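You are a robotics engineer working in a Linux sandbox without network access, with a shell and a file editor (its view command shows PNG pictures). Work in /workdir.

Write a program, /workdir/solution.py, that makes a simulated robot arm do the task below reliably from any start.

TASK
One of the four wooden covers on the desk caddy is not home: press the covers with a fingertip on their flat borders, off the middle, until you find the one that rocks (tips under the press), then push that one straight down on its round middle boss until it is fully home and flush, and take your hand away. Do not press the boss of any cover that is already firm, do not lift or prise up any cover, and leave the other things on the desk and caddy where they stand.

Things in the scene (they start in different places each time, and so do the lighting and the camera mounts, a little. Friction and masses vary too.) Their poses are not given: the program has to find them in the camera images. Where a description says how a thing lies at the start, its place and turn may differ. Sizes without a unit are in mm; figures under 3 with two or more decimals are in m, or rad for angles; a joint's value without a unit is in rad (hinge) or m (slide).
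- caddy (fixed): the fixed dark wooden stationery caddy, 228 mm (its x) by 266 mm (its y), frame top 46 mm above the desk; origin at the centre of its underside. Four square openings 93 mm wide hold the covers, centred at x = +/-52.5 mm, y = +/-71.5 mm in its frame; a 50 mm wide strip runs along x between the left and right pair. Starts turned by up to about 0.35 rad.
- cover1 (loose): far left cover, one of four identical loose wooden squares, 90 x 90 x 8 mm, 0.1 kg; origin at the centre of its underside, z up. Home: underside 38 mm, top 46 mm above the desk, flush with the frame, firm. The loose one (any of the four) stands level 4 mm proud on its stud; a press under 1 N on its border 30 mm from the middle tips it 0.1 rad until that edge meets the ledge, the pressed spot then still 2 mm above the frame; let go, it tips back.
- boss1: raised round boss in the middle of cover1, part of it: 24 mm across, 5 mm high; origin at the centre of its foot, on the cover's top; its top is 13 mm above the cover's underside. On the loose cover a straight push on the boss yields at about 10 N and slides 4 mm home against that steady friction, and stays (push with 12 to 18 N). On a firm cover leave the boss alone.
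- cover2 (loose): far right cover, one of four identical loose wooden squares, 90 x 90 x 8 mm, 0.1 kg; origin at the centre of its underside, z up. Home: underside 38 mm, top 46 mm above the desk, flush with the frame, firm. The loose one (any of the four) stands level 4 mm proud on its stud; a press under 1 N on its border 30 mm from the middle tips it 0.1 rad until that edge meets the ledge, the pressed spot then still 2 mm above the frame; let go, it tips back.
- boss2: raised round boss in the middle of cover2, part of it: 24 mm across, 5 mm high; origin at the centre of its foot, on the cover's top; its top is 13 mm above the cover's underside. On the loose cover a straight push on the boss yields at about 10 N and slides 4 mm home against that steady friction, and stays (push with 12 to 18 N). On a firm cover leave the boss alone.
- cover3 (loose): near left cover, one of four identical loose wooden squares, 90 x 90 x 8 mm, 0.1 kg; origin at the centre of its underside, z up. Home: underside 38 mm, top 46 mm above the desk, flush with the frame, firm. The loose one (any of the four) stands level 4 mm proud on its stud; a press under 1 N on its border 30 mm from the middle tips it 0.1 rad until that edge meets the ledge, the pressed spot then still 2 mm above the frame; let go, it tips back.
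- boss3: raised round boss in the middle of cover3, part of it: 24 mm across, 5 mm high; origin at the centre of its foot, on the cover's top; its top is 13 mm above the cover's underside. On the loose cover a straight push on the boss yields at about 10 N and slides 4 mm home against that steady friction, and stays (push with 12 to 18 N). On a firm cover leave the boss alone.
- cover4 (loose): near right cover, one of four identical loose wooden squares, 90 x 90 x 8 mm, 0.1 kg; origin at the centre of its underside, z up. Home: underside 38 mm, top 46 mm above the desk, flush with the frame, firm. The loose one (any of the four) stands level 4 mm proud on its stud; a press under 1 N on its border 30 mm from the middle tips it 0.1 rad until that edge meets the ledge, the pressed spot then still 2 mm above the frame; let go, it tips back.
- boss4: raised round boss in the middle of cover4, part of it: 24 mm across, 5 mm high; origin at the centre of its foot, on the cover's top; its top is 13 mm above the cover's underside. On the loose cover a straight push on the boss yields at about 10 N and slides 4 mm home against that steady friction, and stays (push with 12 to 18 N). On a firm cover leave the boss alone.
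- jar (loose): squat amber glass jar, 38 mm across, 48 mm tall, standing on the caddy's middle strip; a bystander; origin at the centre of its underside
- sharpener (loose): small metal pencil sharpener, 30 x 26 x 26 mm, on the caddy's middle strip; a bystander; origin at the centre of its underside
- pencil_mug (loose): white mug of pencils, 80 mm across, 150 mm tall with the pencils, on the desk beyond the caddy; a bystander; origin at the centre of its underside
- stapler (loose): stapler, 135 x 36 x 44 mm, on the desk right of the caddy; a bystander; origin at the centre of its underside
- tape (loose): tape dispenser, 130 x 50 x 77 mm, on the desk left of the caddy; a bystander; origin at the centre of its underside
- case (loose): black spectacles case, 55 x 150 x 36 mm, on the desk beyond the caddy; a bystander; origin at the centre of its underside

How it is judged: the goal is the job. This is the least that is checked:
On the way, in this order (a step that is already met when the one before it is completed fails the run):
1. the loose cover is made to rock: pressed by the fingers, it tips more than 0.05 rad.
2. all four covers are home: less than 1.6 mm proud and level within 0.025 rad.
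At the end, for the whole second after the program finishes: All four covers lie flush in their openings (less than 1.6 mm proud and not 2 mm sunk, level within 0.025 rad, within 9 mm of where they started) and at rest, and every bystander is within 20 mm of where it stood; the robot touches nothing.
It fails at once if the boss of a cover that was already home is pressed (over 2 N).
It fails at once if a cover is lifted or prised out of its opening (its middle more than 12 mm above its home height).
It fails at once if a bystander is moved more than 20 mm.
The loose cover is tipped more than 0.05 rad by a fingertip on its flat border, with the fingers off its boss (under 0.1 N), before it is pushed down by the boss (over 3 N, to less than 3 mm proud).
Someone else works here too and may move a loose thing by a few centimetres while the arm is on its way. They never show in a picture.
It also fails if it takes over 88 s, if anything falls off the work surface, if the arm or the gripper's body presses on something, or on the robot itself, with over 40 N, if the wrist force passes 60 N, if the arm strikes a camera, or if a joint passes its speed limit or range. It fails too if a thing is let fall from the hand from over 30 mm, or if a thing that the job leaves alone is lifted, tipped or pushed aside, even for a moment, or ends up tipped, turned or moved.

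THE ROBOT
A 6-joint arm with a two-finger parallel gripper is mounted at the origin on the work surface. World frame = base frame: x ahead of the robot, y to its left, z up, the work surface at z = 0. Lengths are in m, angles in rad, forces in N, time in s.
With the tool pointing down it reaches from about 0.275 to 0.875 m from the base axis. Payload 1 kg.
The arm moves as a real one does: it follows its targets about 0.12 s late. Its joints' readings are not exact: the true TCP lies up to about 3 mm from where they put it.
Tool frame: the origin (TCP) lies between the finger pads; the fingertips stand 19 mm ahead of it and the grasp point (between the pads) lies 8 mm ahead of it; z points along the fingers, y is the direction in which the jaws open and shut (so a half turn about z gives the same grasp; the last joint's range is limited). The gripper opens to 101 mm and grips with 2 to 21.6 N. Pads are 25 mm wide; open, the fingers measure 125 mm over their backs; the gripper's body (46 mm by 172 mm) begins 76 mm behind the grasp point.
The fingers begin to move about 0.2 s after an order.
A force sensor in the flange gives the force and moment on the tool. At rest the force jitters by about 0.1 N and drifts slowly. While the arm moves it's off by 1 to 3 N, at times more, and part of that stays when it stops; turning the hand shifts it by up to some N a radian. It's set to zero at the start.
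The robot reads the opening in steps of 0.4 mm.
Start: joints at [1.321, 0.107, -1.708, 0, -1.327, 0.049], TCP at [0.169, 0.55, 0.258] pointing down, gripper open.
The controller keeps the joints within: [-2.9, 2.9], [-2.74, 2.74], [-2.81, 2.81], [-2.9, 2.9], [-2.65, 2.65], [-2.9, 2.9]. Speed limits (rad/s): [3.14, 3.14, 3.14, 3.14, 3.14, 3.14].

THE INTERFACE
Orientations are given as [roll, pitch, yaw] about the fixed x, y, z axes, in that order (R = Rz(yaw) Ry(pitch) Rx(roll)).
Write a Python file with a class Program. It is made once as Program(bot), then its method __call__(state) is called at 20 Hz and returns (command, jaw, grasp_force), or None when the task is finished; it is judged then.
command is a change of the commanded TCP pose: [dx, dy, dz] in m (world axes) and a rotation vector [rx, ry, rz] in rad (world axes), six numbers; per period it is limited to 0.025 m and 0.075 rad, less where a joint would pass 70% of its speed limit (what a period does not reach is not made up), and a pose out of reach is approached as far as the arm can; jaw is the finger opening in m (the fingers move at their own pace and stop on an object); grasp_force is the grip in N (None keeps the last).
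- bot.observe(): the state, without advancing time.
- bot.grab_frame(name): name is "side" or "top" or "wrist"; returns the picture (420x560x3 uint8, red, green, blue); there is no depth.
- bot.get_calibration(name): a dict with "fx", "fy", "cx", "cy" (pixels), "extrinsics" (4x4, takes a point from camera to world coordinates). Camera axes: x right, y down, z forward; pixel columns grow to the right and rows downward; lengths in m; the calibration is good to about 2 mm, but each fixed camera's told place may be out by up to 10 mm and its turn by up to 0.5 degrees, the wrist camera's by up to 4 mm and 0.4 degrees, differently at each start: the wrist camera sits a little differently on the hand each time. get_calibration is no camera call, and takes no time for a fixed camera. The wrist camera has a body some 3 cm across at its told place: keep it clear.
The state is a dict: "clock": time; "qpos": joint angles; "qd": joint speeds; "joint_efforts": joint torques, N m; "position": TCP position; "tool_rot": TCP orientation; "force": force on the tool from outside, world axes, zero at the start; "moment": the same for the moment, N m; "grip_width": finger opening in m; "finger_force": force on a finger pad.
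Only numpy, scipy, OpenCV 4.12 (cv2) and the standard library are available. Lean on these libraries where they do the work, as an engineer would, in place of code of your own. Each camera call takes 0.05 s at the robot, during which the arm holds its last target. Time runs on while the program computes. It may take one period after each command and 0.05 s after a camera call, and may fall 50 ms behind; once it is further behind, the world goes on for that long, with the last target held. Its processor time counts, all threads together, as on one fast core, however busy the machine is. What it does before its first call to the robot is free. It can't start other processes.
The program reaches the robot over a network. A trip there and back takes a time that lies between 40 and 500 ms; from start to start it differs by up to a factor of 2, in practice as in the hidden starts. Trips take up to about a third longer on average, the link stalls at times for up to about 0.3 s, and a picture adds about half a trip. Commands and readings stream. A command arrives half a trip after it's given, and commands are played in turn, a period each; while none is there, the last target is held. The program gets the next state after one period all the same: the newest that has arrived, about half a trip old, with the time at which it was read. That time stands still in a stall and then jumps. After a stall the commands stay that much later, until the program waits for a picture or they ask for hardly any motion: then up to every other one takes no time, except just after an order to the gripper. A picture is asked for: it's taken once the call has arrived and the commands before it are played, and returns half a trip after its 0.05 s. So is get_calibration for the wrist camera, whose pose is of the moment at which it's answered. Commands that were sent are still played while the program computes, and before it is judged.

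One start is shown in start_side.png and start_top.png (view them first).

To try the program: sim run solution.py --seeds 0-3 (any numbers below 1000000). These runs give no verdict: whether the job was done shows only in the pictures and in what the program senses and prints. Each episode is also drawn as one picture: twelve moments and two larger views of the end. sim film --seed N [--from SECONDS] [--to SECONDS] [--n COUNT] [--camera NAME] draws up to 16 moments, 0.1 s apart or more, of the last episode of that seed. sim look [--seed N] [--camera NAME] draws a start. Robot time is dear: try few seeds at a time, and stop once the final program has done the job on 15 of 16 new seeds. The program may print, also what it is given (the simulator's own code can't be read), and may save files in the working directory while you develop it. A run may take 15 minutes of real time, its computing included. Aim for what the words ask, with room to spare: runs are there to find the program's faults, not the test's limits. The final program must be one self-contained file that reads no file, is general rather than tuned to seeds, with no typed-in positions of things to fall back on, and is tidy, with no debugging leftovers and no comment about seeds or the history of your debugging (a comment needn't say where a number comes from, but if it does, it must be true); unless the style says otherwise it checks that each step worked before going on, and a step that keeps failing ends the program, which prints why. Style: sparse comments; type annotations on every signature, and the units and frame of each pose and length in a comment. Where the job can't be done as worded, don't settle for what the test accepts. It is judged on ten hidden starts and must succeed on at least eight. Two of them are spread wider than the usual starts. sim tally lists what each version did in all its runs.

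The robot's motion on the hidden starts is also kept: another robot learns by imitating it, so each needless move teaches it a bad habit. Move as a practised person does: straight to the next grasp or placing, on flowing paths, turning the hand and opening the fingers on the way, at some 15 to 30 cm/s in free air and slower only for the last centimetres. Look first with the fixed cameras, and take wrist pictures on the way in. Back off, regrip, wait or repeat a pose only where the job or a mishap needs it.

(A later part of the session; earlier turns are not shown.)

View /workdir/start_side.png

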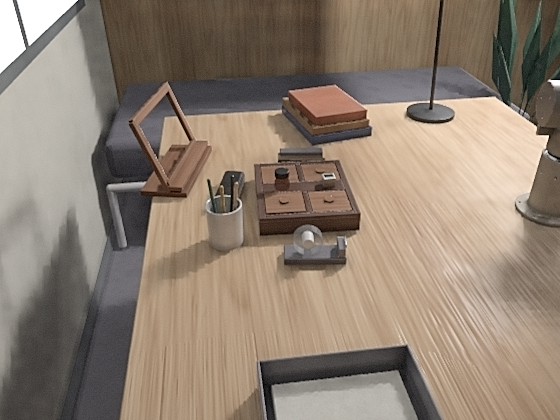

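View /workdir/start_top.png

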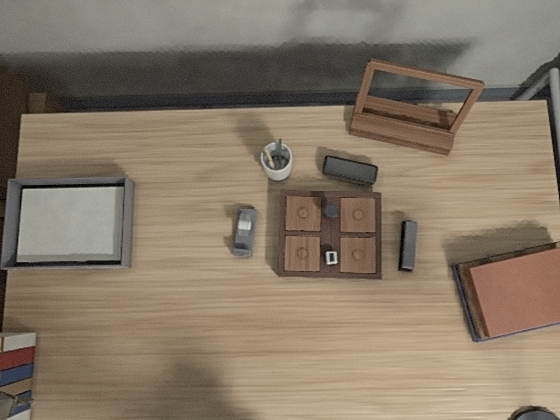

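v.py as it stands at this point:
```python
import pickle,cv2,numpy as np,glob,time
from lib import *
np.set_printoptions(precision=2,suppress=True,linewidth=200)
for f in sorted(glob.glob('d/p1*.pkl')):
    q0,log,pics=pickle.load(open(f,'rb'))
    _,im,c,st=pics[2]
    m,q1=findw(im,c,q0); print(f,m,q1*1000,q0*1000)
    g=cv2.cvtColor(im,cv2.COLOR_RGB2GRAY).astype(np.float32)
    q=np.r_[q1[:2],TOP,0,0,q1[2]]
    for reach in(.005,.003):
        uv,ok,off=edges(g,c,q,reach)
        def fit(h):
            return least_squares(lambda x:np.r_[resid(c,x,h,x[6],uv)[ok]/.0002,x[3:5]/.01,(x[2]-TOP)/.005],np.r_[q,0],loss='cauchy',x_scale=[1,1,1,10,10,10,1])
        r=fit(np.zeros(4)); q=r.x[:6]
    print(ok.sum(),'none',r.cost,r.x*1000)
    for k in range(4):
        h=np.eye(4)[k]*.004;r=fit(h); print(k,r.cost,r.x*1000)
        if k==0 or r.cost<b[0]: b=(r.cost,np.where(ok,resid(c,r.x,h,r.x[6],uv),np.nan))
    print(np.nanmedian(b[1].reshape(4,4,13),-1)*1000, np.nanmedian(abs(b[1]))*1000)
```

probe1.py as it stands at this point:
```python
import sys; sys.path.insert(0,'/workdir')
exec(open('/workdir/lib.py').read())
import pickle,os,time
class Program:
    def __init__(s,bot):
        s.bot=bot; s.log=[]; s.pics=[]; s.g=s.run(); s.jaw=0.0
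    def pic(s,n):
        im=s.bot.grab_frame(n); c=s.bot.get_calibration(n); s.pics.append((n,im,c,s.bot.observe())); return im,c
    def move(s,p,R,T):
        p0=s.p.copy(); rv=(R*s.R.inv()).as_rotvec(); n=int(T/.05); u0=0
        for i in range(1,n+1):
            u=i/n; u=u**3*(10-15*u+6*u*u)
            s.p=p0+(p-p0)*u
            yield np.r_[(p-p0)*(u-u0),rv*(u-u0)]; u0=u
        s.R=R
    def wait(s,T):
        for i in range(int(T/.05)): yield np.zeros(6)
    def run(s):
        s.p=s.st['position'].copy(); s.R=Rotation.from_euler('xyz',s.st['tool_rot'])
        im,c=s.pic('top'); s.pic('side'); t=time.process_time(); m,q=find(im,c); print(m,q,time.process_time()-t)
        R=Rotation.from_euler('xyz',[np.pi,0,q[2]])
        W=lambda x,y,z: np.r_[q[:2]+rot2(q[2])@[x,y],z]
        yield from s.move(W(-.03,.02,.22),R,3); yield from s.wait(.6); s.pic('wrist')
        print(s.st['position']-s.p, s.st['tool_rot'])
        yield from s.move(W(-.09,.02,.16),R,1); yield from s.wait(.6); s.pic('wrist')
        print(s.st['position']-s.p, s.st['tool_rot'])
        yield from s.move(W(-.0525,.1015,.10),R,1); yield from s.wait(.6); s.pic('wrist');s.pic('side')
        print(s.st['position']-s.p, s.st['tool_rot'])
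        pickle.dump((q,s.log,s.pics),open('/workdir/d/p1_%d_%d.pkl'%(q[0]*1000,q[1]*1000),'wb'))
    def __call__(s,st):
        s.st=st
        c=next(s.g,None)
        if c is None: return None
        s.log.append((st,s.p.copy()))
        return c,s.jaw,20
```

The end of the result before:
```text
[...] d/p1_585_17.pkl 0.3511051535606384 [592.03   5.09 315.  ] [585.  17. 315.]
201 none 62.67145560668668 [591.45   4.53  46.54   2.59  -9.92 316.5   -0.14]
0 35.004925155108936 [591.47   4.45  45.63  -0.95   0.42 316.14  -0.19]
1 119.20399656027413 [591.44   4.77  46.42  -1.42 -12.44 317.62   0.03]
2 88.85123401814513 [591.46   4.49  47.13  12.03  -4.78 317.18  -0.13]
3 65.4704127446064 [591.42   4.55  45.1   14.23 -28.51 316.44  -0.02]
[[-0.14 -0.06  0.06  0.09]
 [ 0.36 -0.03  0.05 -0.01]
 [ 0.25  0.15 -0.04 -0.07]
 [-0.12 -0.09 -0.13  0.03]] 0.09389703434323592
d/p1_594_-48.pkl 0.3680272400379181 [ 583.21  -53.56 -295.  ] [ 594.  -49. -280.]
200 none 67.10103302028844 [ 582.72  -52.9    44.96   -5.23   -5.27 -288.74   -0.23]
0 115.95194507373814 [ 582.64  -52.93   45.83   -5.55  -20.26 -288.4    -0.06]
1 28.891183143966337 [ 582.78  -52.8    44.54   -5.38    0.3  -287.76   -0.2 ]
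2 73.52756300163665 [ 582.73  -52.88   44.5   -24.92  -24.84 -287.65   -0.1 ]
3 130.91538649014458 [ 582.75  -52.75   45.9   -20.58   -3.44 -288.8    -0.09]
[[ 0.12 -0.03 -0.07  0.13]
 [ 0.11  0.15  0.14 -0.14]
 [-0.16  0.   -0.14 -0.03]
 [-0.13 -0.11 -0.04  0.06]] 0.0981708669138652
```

```bash
cd /workdir; cat > probe2.py <<'E'
exec(open('/workdir/lib.py').read())
import pickle,os,time
class Program:
    def __init__(s,bot):
        s.bot=bot; s.log=[]; s.pics=[]; s.g=s.run(); s.jaw=0.0; s.tag=''
    def pic(s,n):
        im=s.bot.grab_frame(n); c=s.bot.get_calibration(n); s.pics.append((n,im,c,s.bot.observe())); return im,c
    def move(s,p,R,T):
        p0=s.p.copy(); rv=(R*s.R.inv()).as_rotvec(); n=int(T/.05); u0=0
        for i in range(1,n+1):
            u=i/n; u=u**3*(10-15*u+6*u*u)
            s.p=p0+(p-p0)*u
            yield np.r_[(p-p0)*(u-u0),rv*(u-u0)]; u0=u
        s.R=R
    def wait(s,T):
        for i in range(int(T/.05)): yield np.zeros(6)
    def down(s,v,F,zmin):
        f0=s.st['force'][2]
        while s.st['force'][2]-f0<F and s.p[2]>zmin:
            s.p=s.p-[0,0,v*.05]; yield np.r_[0,0,-v*.05,0,0,0]
    def run(s):
        s.p=np.array([.169,.55,.258]); s.R=Rotation.from_euler('xyz',[np.pi,0,1.272])
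        im,c=s.pic('top'); m,q0=find(im,c)
        R=Rotation.from_euler('xyz',[np.pi,0,q0[2]])
        yield from s.move(np.r_[q0[:2]+rot2(q0[2])@[-.03,.02],.22],R,3); yield from s.wait(.3); im,c=s.pic('wrist')
        m,q1=findw(im,c,q0)
        g=cv2.cvtColor(im,cv2.COLOR_RGB2GRAY).astype(np.float32)
        q=np.r_[q1[:2],TOP,0,0,q1[2]]
        for reach in(.005,.003):
            uv,ok,off=edges(g,c,q,reach)
            def fit(h):
                return least_squares(lambda x:np.r_[resid(c,x,h,x[6],uv)[ok]/.0002,x[3:5]/.003,(x[2]-TOP)/.005],np.r_[q,0],loss='cauchy',x_scale=[1,1,1,10,10,10,1])
            r=fit(np.zeros(4)); q=r.x[:6]
        rs=[fit(np.eye(4)[k]*.004) for k in range(4)]; o=np.argsort([r.cost for r in rs]); print([r.cost for r in rs]); q=rs[o[0]].x[:6]; print(q)
        R=Rotation.from_euler('xyz',[np.pi,0,q[5]])
        W=lambda p,z: np.r_[q[:2]+rot2(q[5])@p,z+.019]
        for k in (o[0]^2,o[0]):
            pt=CENT[k]+[0,.03*np.sign(CENT[k][1])]
            s.tag='go'
            yield from s.move(W(pt,.06),R,1.2); yield from s.wait(.6); s.pic('wrist'); s.tag='press%d'%k
            yield from s.down(.005,3,.06); yield from s.wait(1); s.pic('wrist'); s.tag='up'
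            yield from s.move(W(pt,.066),R,.6)
        s.tag='go'
        yield from s.move(W(CENT[k],.063),R,.6); yield from s.wait(.6); s.pic('wrist');s.tag='boss'
        yield from s.down(.004,15,.055); yield from s.wait(1.5); s.pic('wrist'); s.tag='up'
        yield from s.move(W(CENT[k],.12),R,1); yield from s.wait(.4); s.pic('wrist')
        pickle.dump((q0,q,k,s.log,s.pics),open('/workdir/d/p2_%d_%d.pkl'%(q0[0]*1000,q0[1]*1000),'wb'))
    def __call__(s,st):
        s.st=st
        c=next(s.g,None)
        if c is None: return None
        s.log.append((st,s.p.copy(),s.tag))
        return c,s.jaw,20
E
sim run probe2.py --seeds 1-2; python3 -c "import matplotlib"; cat > v.py <<'E'
import pickle,cv2,numpy as np,glob
np.set_printoptions(precision=2,suppress=True,linewidth=200)
ims=[]
for f in sorted(glob.glob('d/p2*.pkl')):
    q0,q,k,log,pics=pickle.load(open(f,'rb'))
    ims+=[np.hstack([p[1] for p in pics[2:6]]),np.hstack([p[1] for p in pics[6:9]+pics[1:2]])]
    print(f)
    for st,p,t in log[::2]:
        if t[:2] in('pr','bo'): print(t,'%.2f %.2f %.2f'%(st['clock'],p[2]*1000-19,st['position'][2]*1000-19),(st['position']-p)[:2]*1000,st['force'])
cv2.imwrite('v.png',np.vstack(ims)[...,::-1])
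E
python3 v.py
```

View /workdir/v.png

```text
seed 1: ran (32.08 s, 0.12 s of it while the program computed)
  peaks (forces smoothed over 0.04 s; joint_speed as a share of its limit): {'wrist_N': 17.74, 'joint_speed': 0.28}
  printed:
    [np.float64(19.180556305162746), np.float64(88.32510962056023), np.float64(82.34638497861985), np.float64(65.12402326143953)]
    [ 0.59151678  0.00428065  0.04573205 -0.00089668  0.00148034  0.31602632]
seed 2: ran (32.82 s, 0.16 s of it while the program computed)
  peaks (forces smoothed over 0.04 s; joint_speed as a share of its limit): {'wrist_N': 18.26, 'joint_speed': 0.3}
  printed:
    [np.float64(121.10384230660704), np.float64(31.449021929393112), np.float64(77.56459811656785), np.float64(132.73836775959583)]
    [ 5.82706516e-01 -5.30166759e-02  4.44201881e-02 -5.41581768e-03
      4.59827767e-04 -2.87954873e-01]
seed 1 drawn, picture: /workdir/pics/film_7_1.png
seed 2 drawn, picture: /workdir/pics/film_7_2.png
2 run
d/p2_585_17.pkl
press2 6.57 59.50 59.52 [ 0.31 -0.48] [-3.74 -0.38  0.04]
press2 6.67 59.00 59.51 [ 0.31 -0.48] [-3.74 -0.58 -0.07]
press2 6.78 58.50 59.51 [ 0.3  -0.48] [-3.72 -0.49  0.22]
press2 6.88 58.00 59.34 [ 0.39 -0.46] [-3.73 -0.16  0.13]
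press2 6.97 57.50 58.87 [ 0.28 -0.46] [-3.79 -0.4   0.26]
press2 7.07 57.00 58.37 [ 0.24 -0.47] [-3.29 -0.59  0.05]
press2 7.17 56.50 57.90 [ 0.26 -0.46] [-3.54 -0.63  0.1 ]
press2 7.27 56.00 57.44 [ 0.27 -0.47] [-3.47 -0.78  0.22]
press2 7.38 55.50 56.93 [ 0.27 -0.47] [-3.68 -0.59  0.35]
press2 7.47 55.00 56.46 [ 0.29 -0.46] [-3.71 -0.58  0.5 ]
press2 7.58 54.50 55.96 [ 0.28 -0.46] [-3.67 -0.66  0.4 ]
press2 7.67 54.00 55.46 [ 0.27 -0.47] [-3.46 -0.68  0.28]
press2 7.78 53.50 54.96 [ 0.28 -0.45] [-3.29 -0.51  0.56]
press2 7.87 53.00 54.50 [ 0.27 -0.45] [-3.41 -0.57  0.54]
press2 7.97 52.50 53.96 [ 0.28 -0.45] [-3.06 -0.75  0.41]
press2 8.08 52.00 53.42 [ 0.28 -0.45] [-3.26 -0.71  0.72]
press2 8.17 51.50 53.00 [ 0.27 -0.45] [-3.2  -0.51  0.51]
press2 8.28 51.00 52.46 [ 0.28 -0.45] [-3.7  -0.54  0.36]
press2 8.38 50.50 51.92 [ 0.27 -0.46] [-3.44 -0.58  0.67]
press2 8.47 50.00 51.50 [ 0.28 -0.46] [-3.45 -0.64  0.4 ]
press2 8.57 49.50 50.96 [ 0.28 -0.45] [-3.6  -0.72  0.32]
press2 8.68 49.00 50.46 [ 0.28 -0.46] [-3.65 -0.56  0.43]
press2 8.77 48.50 50.00 [ 0.28 -0.46] [-3.32 -0.61  0.49]
press2 8.88 48.00 49.46 [ 0.28 -0.46] [-3.68 -0.52  0.63]
press2 8.96 47.50 49.05 [ 0.28 -0.46] [-3.91 -0.33  0.27]
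press2 9.07 47.00 48.46 [ 0.28 -0.46] [-3.66 -0.69  0.28]
press2 9.18 46.50 47.96 [ 0.28 -0.46] [-3.29 -0.75  0.46]
press2 9.28 46.00 47.46 [ 0.28 -0.46] [-3.6  -0.37  0.22]
press2 9.38 45.50 46.96 [ 0.28 -0.46] [-3.69 -0.97  0.48]
press2 9.48 45.00 46.42 [ 0.28 -0.46] [-3.42 -0.39  0.41]
press2 9.57 44.50 45.96 [ 0.28 -0.46] [-3.4  -0.35  0.62]
press2 9.68 44.00 45.47 [ 0.28 -0.46] [-3.18 -0.23  0.39]
press2 9.78 43.50 45.45 [ 0.61 -0.39] [-3.96 -0.25  1.91]
press2 9.87 43.00 45.44 [ 0.62 -0.39] [-4.41 -0.58  2.88]
press2 9.97 43.00 45.43 [ 0.99 -0.35] [-4.87 -0.45  4.05]
press2 10.07 43.00 45.42 [ 1.43 -0.31] [-4.95 -0.79  5.83]
press2 10.18 43.00 45.41 [ 1.79 -0.26] [-5.07 -0.64  7.34]
press2 10.28 43.00 45.41 [ 1.92 -0.25] [-5.2  -0.81  7.42]
press2 10.37 43.00 45.41 [ 1.98 -0.24] [-5.3  -0.81  7.59]
press2 10.47 43.00 45.41 [ 1.98 -0.24] [-5.25 -0.8   7.65]
press2 10.57 43.00 45.41 [ 1.98 -0.24] [-5.32 -0.91  7.83]
press2 10.68 43.00 45.41 [ 1.99 -0.24] [-5.28 -0.88  7.75]
press2 10.77 43.00 45.41 [ 1.98 -0.24] [-5.   -1.01  7.69]
press2 10.88 43.00 45.41 [ 1.98 -0.24] [-4.89 -0.98  7.89]
press0 13.74 59.75 58.96 [-0.18 -0.57] [-3.4  -0.59 -0.11]
press0 14.43 59.25 59.49 [ 0.21 -0.49] [-3.56 -0.36 -0.66]
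press0 14.53 58.75 59.49 [ 0.2  -0.49] [-3.78 -0.27 -0.55]
press0 14.62 58.25 59.49 [ 0.25 -0.48] [-3.58 -0.29 -0.56]
press0 14.72 57.75 59.49 [ 0.4  -0.45] [-3.67 -0.46 -0.29]
press0 14.82 57.25 59.48 [ 0.64 -0.39] [-3.62 -0.66 -0.14]
press0 14.93 56.75 59.10 [ 0.81 -0.35] [-3.8  -0.47 -0.12]
press0 15.00 56.25 58.54 [ 0.74 -0.36] [-3.52 -0.73 -0.15]
press0 15.11 55.75 57.95 [ 0.88 -0.33] [-3.65 -0.98 -0.14]
press0 15.22 55.25 57.38 [ 0.96 -0.31] [-3.82 -0.56 -0.23]
press0 15.32 54.75 56.66 [ 0.8  -0.35] [-3.44 -0.68 -0.26]
press0 15.42 54.25 55.94 [ 0.55 -0.41] [-3.28 -0.75  0.15]
press0 15.51 53.75 55.36 [ 0.42 -0.44] [-3.37 -0.47  0.13]
press0 15.62 53.25 54.74 [ 0.36 -0.46] [-3.45 -0.75 -0.26]
press0 15.72 52.75 54.20 [ 0.32 -0.47] [-3.54 -0.79 -0.04]
press0 15.82 52.25 53.72 [ 0.27 -0.48] [-3.66 -0.25 -0.21]
press0 15.93 51.75 53.29 [ 0.32 -0.47] [-3.88 -0.25 -0.24]
press0 16.02 51.25 52.77 [ 0.29 -0.48] [-3.97 -0.52  0.28]
press0 16.12 50.75 52.25 [ 0.27 -0.48] [-3.89 -0.67  0.19]
press0 16.21 50.25 51.84 [ 0.28 -0.48] [-3.86 -0.86  0.14]
press0 16.32 49.75 51.25 [ 0.28 -0.48] [-3.52 -0.46  0.35]
press0 16.43 49.25 50.75 [ 0.28 -0.48] [-3.51 -0.93  0.17]
press0 16.52 48.75 50.30 [ 0.28 -0.48] [-3.89 -0.65  0.17]
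press0 16.62 48.25 49.75 [ 0.28 -0.48] [-3.67 -0.45  0.36]
press0 16.73 47.75 49.25 [ 0.28 -0.48] [-3.93 -0.39  0.49]
press0 16.82 47.25 48.94 [ 0.29 -0.41] [-4.04 -0.73  0.73]
press0 16.93 46.75 48.57 [ 0.38 -0.27] [-3.91 -0.36  0.74]
press0 17.02 46.25 47.99 [ 0.34 -0.12] [-4.13 -0.34  0.9 ]
press0 17.13 45.75 47.43 [ 0.39 -0.12] [-4.11 -0.1   1.14]
press0 17.23 45.25 47.22 [ 0.44 -0.05] [-4.2   0.21  1.09]
press0 17.33 44.75 47.15 [ 0.51 -0.07] [-4.75  0.11  2.48]
press0 17.43 44.75 47.13 [ 0.9  -0.11] [-4.56 -0.17  3.15]
press0 17.52 44.75 47.09 [ 1.16 -0.11] [-4.62 -0.25  4.93]
press0 17.62 44.75 47.06 [ 1.47 -0.08] [-5.32  0.    6.05]
press0 17.73 44.75 47.05 [ 1.64 -0.07] [-5.26 -0.15  6.64]
press0 17.82 44.75 47.05 [ 1.65 -0.08] [-5.37  0.02  6.56]
press0 17.93 44.75 47.05 [ 1.65 -0.08] [-5.44 -0.07  6.8 ]
press0 18.02 44.75 47.05 [ 1.65 -0.08] [-5.26  0.02  6.68]
press0 18.12 44.75 47.04 [ 1.65 -0.08] [-5.3  -0.08  6.74]
press0 18.23 44.75 47.04 [ 1.65 -0.08] [-5.41 -0.06  6.78]
press0 18.30 44.75 47.05 [ 1.65 -0.07] [-5.34 -0.03  6.72]
boss 20.62 62.80 62.50 [ 0.25 -0.66] [-3.46 -0.59 -0.51]
boss 21.28 62.40 62.54 [ 0.31 -0.53] [-3.27 -0.65 -0.12]
boss 21.38 62.00 62.51 [ 0.28 -0.51] [-3.36 -0.75 -0.16]
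boss 21.48 61.60 62.55 [ 0.33 -0.48] [-3.48 -0.42 -0.19]
boss 21.58 61.20 62.40 [ 0.44 -0.45] [-3.21 -0.57 -0.1 ]
boss 21.68 60.80 62.01 [ 0.45 -0.44] [-3.37 -0.53  0.29]
boss 21.78 60.40 61.68 [ 0.56 -0.42] [-3.38 -0.43 -0.12]
boss 21.88 60.00 61.40 [ 0.65 -0.4 ] [-3.38 -0.59  0.09]
boss 21.98 59.60 61.03 [ 0.74 -0.39] [-3.72 -0.44 -0.05]
boss 22.07 59.20 60.78 [ 0.83 -0.37] [-3.22 -0.43  0.15]
boss 22.18 58.80 60.34 [ 0.84 -0.35] [-3.53 -0.26  0.25]
boss 22.29 58.40 59.64 [ 0.56 -0.41] [-3.3  -0.64  0.34]
boss 22.38 58.00 59.13 [ 0.4  -0.44] [-3.49 -0.83  0.32]
boss 22.49 57.60 58.68 [ 0.36 -0.45] [-3.4  -0.51  0.64]
boss 22.57 57.20 58.31 [ 0.32 -0.45] [-3.56 -0.04  0.47]
boss 22.69 56.80 57.82 [ 0.28 -0.46] [-3.31 -0.53  0.55]
boss 22.78 56.40 57.48 [ 0.28 -0.46] [-3.43 -0.39  0.57]
boss 22.88 56.00 57.12 [ 0.28 -0.46] [-3.22 -0.19  0.64]
boss 22.98 55.60 56.71 [ 0.27 -0.46] [-3.31 -0.39  0.27]
boss 23.08 55.20 56.27 [ 0.27 -0.47] [-3.34  0.12  0.49]
boss 23.19 54.80 55.84 [ 0.27 -0.46] [-3.38 -0.15  0.47]
boss 23.27 54.40 55.50 [ 0.27 -0.47] [-3.49 -0.31  0.53]
boss 23.38 54.00 55.07 [ 0.27 -0.47] [-3.24 -0.28  0.66]
boss 23.48 53.60 54.67 [ 0.27 -0.46] [-3.4  -0.34  0.71]
boss 23.58 53.20 54.27 [ 0.27 -0.47] [-3.59 -0.03  0.35]
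boss 23.68 52.80 54.11 [ 0.5  -0.43] [-3.24 -0.13  0.18]
boss 23.77 52.40 54.10 [ 0.52 -0.43] [-3.53 -0.27  1.43]
boss 23.87 52.00 54.09 [ 0.54 -0.43] [-4.03 -0.29  2.29]
boss 23.98 51.60 54.08 [ 0.77 -0.42] [-4.23 -0.05  3.26]
boss 24.08 51.20 54.07 [ 1.01 -0.4 ] [-4.58 -0.48  4.22]
boss 24.18 50.80 54.06 [ 1.28 -0.38] [-5.14 -0.46  5.9 ]
boss 24.29 50.40 54.05 [ 1.43 -0.36] [-5.43 -0.65  6.8 ]
boss 24.36 50.00 54.05 [ 1.56 -0.35] [-5.38 -0.6   7.01]
boss 24.48 49.60 54.04 [ 1.77 -0.33] [-5.46 -0.39  7.61]
boss 24.58 49.20 54.02 [ 1.94 -0.31] [-5.46 -0.41  7.89]
boss 24.69 48.80 53.75 [ 2.03 -0.3 ] [-5.67 -0.44  8.04]
boss 24.77 48.40 53.47 [ 2.04 -0.3 ] [-5.42 -0.57  8.32]
boss 24.89 48.00 53.04 [ 2.04 -0.31] [-5.87 -0.77  8.39]
boss 24.98 47.60 52.67 [ 2.04 -0.3 ] [-5.67 -0.59  8.11]
boss 25.07 47.20 52.29 [ 2.04 -0.3 ] [-5.4  -0.66  8.46]
boss 25.18 46.80 51.89 [ 2.04 -0.3 ] [-5.24 -0.52  8.58]
boss 25.28 46.40 51.45 [ 2.04 -0.3 ] [-5.18 -0.49  8.53]
boss 25.38 46.00 51.05 [ 2.04 -0.3 ] [-5.58 -0.59  8.39]
boss 25.48 45.60 50.65 [ 2.04 -0.3 ] [-5.6  -0.73  8.26]
boss 25.58 45.20 50.25 [ 2.02 -0.31] [-5.65 -0.37  8.67]
boss 25.68 44.80 50.23 [ 2.17 -0.29] [-5.78 -0.66  9.14]
boss 25.78 44.40 50.23 [ 2.17 -0.29] [-6.   -0.53  9.98]
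boss 25.88 44.00 50.23 [ 2.19 -0.29] [-6.27 -0.64 10.24]
boss 25.98 43.60 50.22 [ 2.2  -0.29] [-6.65 -0.53 10.91]
boss 26.08 43.20 50.22 [ 2.21 -0.29] [-6.97 -0.73 11.71]
boss 26.18 42.80 50.21 [ 2.21 -0.29] [-7.21 -0.63 12.14]
boss 26.28 42.40 50.21 [ 2.22 -0.29] [-7.61 -0.64 12.86]
boss 26.38 42.00 50.20 [ 2.22 -0.29] [-8.   -0.66 13.73]
boss 26.48 41.60 50.20 [ 2.23 -0.29] [-8.09 -0.49 14.17]
boss 26.57 41.40 50.20 [ 2.23 -0.29] [-8.44 -0.88 14.78]
boss 26.68 41.40 50.19 [ 2.24 -0.29] [-8.74 -0.67 15.7 ]
boss 26.78 41.40 50.19 [ 2.24 -0.28] [-9.06 -0.64 16.04]
boss 26.80 41.40 50.19 [ 2.24 -0.29] [-9.32 -1.05 16.33]
boss 26.98 41.40 50.18 [ 2.25 -0.28] [-9.42 -0.94 16.79]
boss 27.08 41.40 50.18 [ 2.24 -0.28] [-9.35 -1.16 16.78]
boss 27.18 41.40 50.18 [ 2.25 -0.28] [-9.55 -1.05 16.76]
boss 27.26 41.40 50.18 [ 2.25 -0.28] [-9.65 -1.16 16.64]
boss 27.38 41.40 50.18 [ 2.25 -0.28] [-9.5  -1.04 16.75]
boss 27.49 41.40 50.18 [ 2.25 -0.28] [-9.64 -0.79 16.71]
boss 27.58 41.40 50.18 [ 2.25 -0.28] [-9.52 -0.98 16.87]
boss 27.68 41.40 50.19 [ 2.25 -0.28] [-9.72 -1.03 16.92]
boss 27.78 41.40 50.18 [ 2.25 -0.29] [-9.51 -0.81 16.8 ]
boss 27.88 41.40 50.18 [ 2.25 -0.28] [-9.11 -0.83 16.89]
boss 27.98 41.40 50.18 [ 2.25 -0.28] [-9.54 -0.94 16.82]
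d/p2_594_-48.pkl
press3 6.69 59.50 59.51 [ 0.29 -0.46] [-1.82 -0.88  0.12]
press3 6.81 59.00 59.51 [ 0.29 -0.48] [-1.62 -1.16  0.14]
press3 6.88 58.50 59.50 [ 0.28 -0.48] [-1.75 -1.02  0.16]
press3 6.98 58.00 59.46 [ 0.3  -0.48] [-1.64 -0.83  0.26]
press3 7.09 57.50 58.99 [ 0.3  -0.49] [-1.81 -0.95  0.01]
press3 7.21 57.00 58.40 [ 0.23 -0.46] [-1.96 -0.8   0.38]
press3 7.31 56.50 57.97 [ 0.26 -0.48] [-2.03 -0.67  0.53]
press3 7.39 56.00 57.57 [ 0.27 -0.48] [-2.25 -0.56  0.29]
press3 7.51 55.50 56.99 [ 0.27 -0.48] [-1.99 -0.67 -0.06]
press3 7.61 55.00 56.49 [ 0.27 -0.48] [-1.78 -0.63  0.61]
press3 7.70 54.50 56.04 [ 0.27 -0.48] [-1.98 -0.56 -0.02]
press3 7.81 54.00 55.50 [ 0.27 -0.48] [-2.11 -0.83 -0.08]
press3 7.91 53.50 55.00 [ 0.28 -0.48] [-2.08 -0.79  0.02]
press3 7.99 53.00 54.59 [ 0.28 -0.48] [-2.15 -0.9   0.14]
press3 8.10 52.50 54.05 [ 0.28 -0.48] [-1.79 -1.03  0.72]
press3 8.20 52.00 53.55 [ 0.28 -0.48] [-1.78 -0.79  0.49]
press3 8.30 51.50 53.05 [ 0.28 -0.48] [-2.05 -0.62  0.39]
press3 8.38 51.00 52.67 [ 0.28 -0.48] [-2.17 -0.81  0.11]
press3 8.51 50.50 52.00 [ 0.28 -0.47] [-1.88 -1.1  -0.  ]
press3 8.60 50.00 51.54 [ 0.28 -0.47] [-1.75 -1.14  0.1 ]
press3 8.68 49.50 51.13 [ 0.28 -0.47] [-1.67 -1.01  0.21]
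press3 8.80 49.00 50.55 [ 0.28 -0.47] [-1.78 -1.22  0.07]
press3 8.90 48.50 50.04 [ 0.28 -0.47] [-1.48 -0.93 -0.04]
press3 8.97 48.00 49.67 [ 0.28 -0.47] [-1.45 -1.15  0.24]
press3 9.10 47.50 49.04 [ 0.28 -0.47] [-1.69 -0.85  0.19]
press3 9.20 47.00 48.55 [ 0.28 -0.47] [-1.9  -0.95  0.06]
press3 9.29 46.50 48.08 [ 0.27 -0.47] [-1.74 -1.21 -0.03]
press3 9.41 46.00 47.50 [ 0.28 -0.47] [-2.07 -0.93  0.27]
press3 9.50 45.50 47.05 [ 0.28 -0.47] [-1.77 -1.01  0.15]
press3 9.61 45.00 46.51 [ 0.28 -0.48] [-2.03 -0.9   0.46]
press3 9.62 44.50 46.46 [ 0.28 -0.47] [-2.11 -1.04  0.27]
press3 9.80 44.00 45.55 [ 0.28 -0.48] [-1.87 -1.05  0.47]
press3 9.91 43.50 45.45 [ 0.6  -0.55] [-1.94 -1.11  0.61]
press3 10.01 43.00 45.44 [ 0.61 -0.54] [-2.44 -0.76  1.74]
press3 10.09 42.50 45.43 [ 0.61 -0.54] [-2.85 -0.72  3.19]
press3 10.19 42.50 45.42 [ 0.65 -0.56] [-3.73 -0.42  4.97]
press3 10.31 42.50 45.41 [ 1.59 -0.9 ] [-3.42 -0.38  6.16]
press3 10.41 42.50 45.40 [ 1.6 -0.9] [-3.93 -0.08  7.6 ]
press3 10.49 42.50 45.40 [ 1.6 -0.9] [-4.48 -0.37  8.1 ]
press3 10.59 42.50 45.39 [ 1.6 -0.9] [-4.51 -0.19  8.95]
press3 10.70 42.50 45.40 [ 1.61 -0.9 ] [-4.28  0.03  8.69]
press3 10.78 42.50 45.40 [ 1.6 -0.9] [-4.54  0.09  8.8 ]
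press3 10.90 42.50 45.39 [ 1.6 -0.9] [-4.42 -0.04  8.85]
press3 11.00 42.50 45.40 [ 1.6 -0.9] [-4.45  0.04  8.77]
press3 11.09 42.50 45.39 [ 1.6 -0.9] [-4.56 -0.05  8.73]
press1 14.04 59.75 58.93 [-0.19 -0.32] [-2.04 -0.66 -0.73]
press1 14.75 59.25 59.49 [ 0.21 -0.45] [-1.59 -0.97 -0.49]
press1 14.83 58.75 59.49 [ 0.21 -0.43] [-1.89 -0.78 -0.54]
press1 14.95 58.25 59.49 [ 0.23 -0.45] [-1.88 -0.57 -0.48]
press1 15.06 57.75 59.49 [ 0.41 -0.48] [-2.1  -0.63 -0.41]
press1 15.15 57.25 59.49 [ 0.62 -0.53] [-2.32 -0.5  -0.13]
press1 15.25 56.75 59.18 [ 0.82 -0.58] [-2.11 -0.64 -0.48]
press1 15.35 56.25 58.44 [ 0.75 -0.56] [-2.35 -0.46 -0.44]
press1 15.45 55.75 57.91 [ 0.88 -0.59] [-1.83 -0.78  0.34]
press1 15.55 55.25 57.38 [ 0.96 -0.61] [-1.97 -0.47  0.36]
press1 15.63 54.75 56.85 [ 0.87 -0.59] [-2.24 -0.39  0.32]
press1 15.74 54.25 56.01 [ 0.58 -0.52] [-1.96 -0.69  0.21]
press1 15.84 53.75 55.36 [ 0.42 -0.49] [-2.13 -0.67  0.26]
press1 15.95 53.25 54.85 [ 0.36 -0.47] [-2.02 -0.65  0.3 ]
press1 16.05 52.75 54.35 [ 0.35 -0.47] [-2.19 -0.6   0.53]
press1 16.16 52.25 53.76 [ 0.29 -0.46] [-2.17 -0.56  0.45]
press1 16.25 51.75 53.30 [ 0.27 -0.51] [-1.84 -0.78  0.34]
press1 16.36 51.25 52.76 [ 0.27 -0.51] [-1.82 -0.73  0.28]
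press1 16.44 50.75 52.34 [ 0.26 -0.51] [-1.74 -0.7  -0.04]
press1 16.55 50.25 51.79 [ 0.26 -0.51] [-1.42 -0.92  0.31]
press1 16.64 49.75 51.34 [ 0.26 -0.52] [-1.79 -0.84  0.26]
press1 16.75 49.25 50.80 [ 0.27 -0.51] [-1.89 -0.96  0.27]
press1 16.79 48.75 50.59 [ 0.26 -0.51] [-1.76 -1.11  0.06]
press1 16.94 48.25 49.84 [ 0.26 -0.51] [-1.92 -0.97  0.44]
press1 17.05 47.75 49.32 [ 0.22 -0.51] [-1.91 -1.08  0.02]
press1 17.16 47.25 49.16 [ 0.22 -0.5 ] [-2.07 -1.01  0.13]
press1 17.25 46.75 48.97 [ 0.4  -0.55] [-1.82 -0.93 -0.05]
press1 17.35 46.25 48.69 [ 0.39 -0.64] [-1.97 -0.72  0.68]
press1 17.46 45.75 48.20 [ 0.36 -0.82] [-2.12 -1.22  0.39]
press1 17.53 45.25 47.76 [ 0.34 -0.93] [-2.02 -1.37  0.43]
press1 17.66 44.75 47.22 [ 0.4  -0.95] [-2.25 -1.5   1.3 ]
press1 17.75 44.25 47.20 [ 0.47 -0.97] [-2.71 -1.24  1.91]
press1 17.84 44.25 47.16 [ 0.49 -0.98] [-3.09 -1.18  3.36]
press1 17.96 44.25 47.11 [ 0.64 -1.  ] [-3.83 -1.28  4.81]
press1 18.05 44.25 47.10 [ 1.66 -1.11] [-3.04 -1.21  5.89]
press1 18.15 44.25 47.07 [ 1.68 -1.11] [-3.64 -1.1   6.72]
press1 18.25 44.25 47.05 [ 1.69 -1.12] [-3.77 -0.89  7.85]
press1 18.36 44.25 47.05 [ 1.69 -1.12] [-3.95 -1.01  7.91]
press1 18.45 44.25 47.05 [ 1.69 -1.12] [-3.77 -0.9   7.74]
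press1 18.56 44.25 47.05 [ 1.69 -1.12] [-3.91 -0.94  7.63]
press1 18.66 44.25 47.05 [ 1.69 -1.12] [-3.89 -0.68  7.7 ]
press1 18.73 44.25 47.06 [ 1.69 -1.12] [-3.8  -0.79  7.62]
boss 21.10 62.80 62.52 [ 0.28 -0.26] [-1.79 -0.69 -0.32]
boss 21.82 62.40 62.49 [ 0.26 -0.41] [-1.92 -1.14 -0.2 ]
boss 21.93 62.00 62.50 [ 0.25 -0.46] [-2.08 -0.97 -0.31]
boss 22.00 61.60 62.50 [ 0.25 -0.48] [-1.96 -1.06 -0.03]
boss 22.12 61.20 62.39 [ 0.37 -0.52] [-1.79 -1.04 -0.02]
boss 22.23 60.80 61.97 [ 0.38 -0.52] [-1.74 -0.87 -0.03]
boss 22.32 60.40 61.67 [ 0.5  -0.55] [-1.98 -1.03  0.32]
boss 22.43 60.00 61.38 [ 0.6  -0.56] [-2.13 -1.16 -0.14]
boss 22.53 59.60 61.03 [ 0.69 -0.58] [-2.05 -1.32 -0.18]
boss 22.62 59.20 60.75 [ 0.8  -0.58] [-2.04 -1.39 -0.12]
boss 22.73 58.80 60.43 [ 0.9 -0.6] [-2.22 -1.05  0.22]
boss 22.82 58.40 60.01 [ 0.8  -0.58] [-1.93 -1.1   0.54]
boss 22.93 58.00 59.30 [ 0.51 -0.53] [-1.96 -1.02  0.04]
boss 23.02 57.60 58.83 [ 0.39 -0.5 ] [-1.88 -0.76  0.52]
boss 23.12 57.20 58.41 [ 0.36 -0.49] [-2.16 -1.12  0.48]
boss 23.22 56.80 57.97 [ 0.31 -0.48] [-1.9  -0.76  0.49]
boss 23.32 56.40 57.52 [ 0.29 -0.47] [-2.06 -0.9   0.27]
boss 23.42 56.00 57.15 [ 0.28 -0.47] [-2.2  -0.76  0.37]
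boss 23.52 55.60 56.74 [ 0.27 -0.47] [-2.24 -1.01  0.54]
boss 23.63 55.20 56.27 [ 0.27 -0.47] [-2.21 -1.02  0.58]
boss 23.72 54.80 55.94 [ 0.27 -0.47] [-2.31 -1.01  0.68]
boss 23.82 54.40 55.54 [ 0.27 -0.47] [-2.17 -1.14  0.67]
boss 23.92 54.00 55.14 [ 0.27 -0.47] [-2.23 -1.13  0.85]
boss 24.03 53.60 54.68 [ 0.26 -0.47] [-2.07 -0.67  0.54]
boss 24.13 53.20 54.31 [ 0.28 -0.47] [-1.88 -0.81  0.83]
boss 24.23 52.80 53.94 [ 0.27 -0.47] [-1.69 -0.9   0.77]
boss 24.32 52.40 53.93 [ 0.5  -0.52] [-1.9  -1.04  0.8 ]
boss 24.43 52.00 53.91 [ 0.51 -0.53] [-2.42 -0.84  2.07]
boss 24.53 51.60 53.90 [ 0.52 -0.54] [-2.81 -0.72  3.23]
boss 24.61 51.20 53.89 [ 0.54 -0.54] [-3.15 -0.64  4.02]
boss 24.70 50.80 53.89 [ 0.8  -0.62] [-3.31 -0.66  4.68]
boss 24.82 50.40 53.87 [ 1.2  -0.73] [-4.06 -0.46  6.61]
boss 24.92 50.00 53.87 [ 1.21 -0.74] [-4.15 -0.43  7.04]
boss 25.02 49.60 53.86 [ 1.23 -0.74] [-4.55 -0.26  7.76]
boss 25.06 49.20 53.86 [ 1.23 -0.74] [-4.6  -0.35  8.15]
boss 25.23 48.80 53.47 [ 1.24 -0.75] [-4.92  0.    8.05]
boss 25.33 48.40 53.07 [ 1.24 -0.74] [-4.49 -0.35  8.14]
boss 25.43 48.00 52.89 [ 1.24 -0.74] [-4.82 -0.27  7.97]
boss 25.51 47.60 52.65 [ 1.24 -0.74] [-5.06 -0.16  8.39]
boss 25.62 47.20 52.21 [ 1.24 -0.74] [-4.92 -0.14  8.26]
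boss 25.73 46.80 51.81 [ 1.24 -0.74] [-4.91 -0.17  8.18]
boss 25.82 46.40 51.43 [ 1.24 -0.74] [-4.55 -0.16  8.03]
boss 25.93 46.00 51.00 [ 1.24 -0.74] [-4.25 -0.24  8.58]
boss 26.02 45.60 50.59 [ 1.24 -0.74] [-4.37 -0.18  8.4 ]
boss 26.12 45.20 50.27 [ 1.34 -0.76] [-4.51 -0.48  8.46]
boss 26.22 44.80 50.24 [ 1.54 -0.82] [-4.75 -0.35  9.04]
boss 26.32 44.40 50.23 [ 1.55 -0.82] [-5.17 -0.13  9.82]
boss 26.42 44.00 50.23 [ 1.55 -0.82] [-5.25  0.02 10.44]
boss 26.53 43.60 50.22 [ 1.58 -0.83] [-5.61 -0.01 11.08]
boss 26.63 43.20 50.22 [ 1.6  -0.84] [-5.94 -0.23 11.69]
boss 26.73 42.80 50.21 [ 1.6  -0.84] [-6.51 -0.32 12.06]
boss 26.82 42.40 50.21 [ 1.61 -0.84] [-6.59 -0.11 12.93]
boss 26.90 42.00 50.21 [ 1.67 -0.86] [-6.75 -0.08 13.3 ]
boss 27.03 41.60 50.20 [ 1.67 -0.86] [-7.32  0.06 14.12]
boss 27.13 41.40 50.20 [ 1.67 -0.86] [-7.36  0.04 14.76]
boss 27.23 41.40 50.19 [ 1.68 -0.86] [-7.86  0.1  15.65]
boss 27.33 41.40 50.19 [ 1.73 -0.88] [-8.06  0.21 16.  ]
boss 27.43 41.40 50.18 [ 1.74 -0.88] [-8.32  0.41 16.78]
boss 27.52 41.40 50.18 [ 1.74 -0.88] [-8.54  0.13 17.01]
boss 27.61 41.40 50.18 [ 1.74 -0.88] [-8.61  0.47 17.4 ]
boss 27.72 41.40 50.18 [ 1.74 -0.88] [-8.61  0.59 17.53]
boss 27.81 41.40 50.18 [ 1.75 -0.88] [-8.52  0.27 17.31]
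boss 27.93 41.40 50.18 [ 1.74 -0.88] [-8.55  0.51 17.05]
boss 28.02 41.40 50.18 [ 1.74 -0.88] [-8.59  0.57 17.41]
boss 28.13 41.40 50.18 [ 1.74 -0.88] [-8.73  0.5  17.27]
boss 28.23 41.40 50.18 [ 1.74 -0.88] [-8.39  0.51 17.42]
boss 28.33 41.40 50.18 [ 1.74 -0.88] [-8.86  0.59 17.36]
boss 28.36 41.40 50.18 [ 1.75 -0.88] [-8.77  0.6  17.15]
boss 28.52 41.40 50.18 [ 1.75 -0.88] [-8.51  0.36 17.29]
Traceback (most recent call last):
  File "<string>", line 1, in <module>
    import matplotlib
ModuleNotFoundError: No module named 'matplotlib'
```

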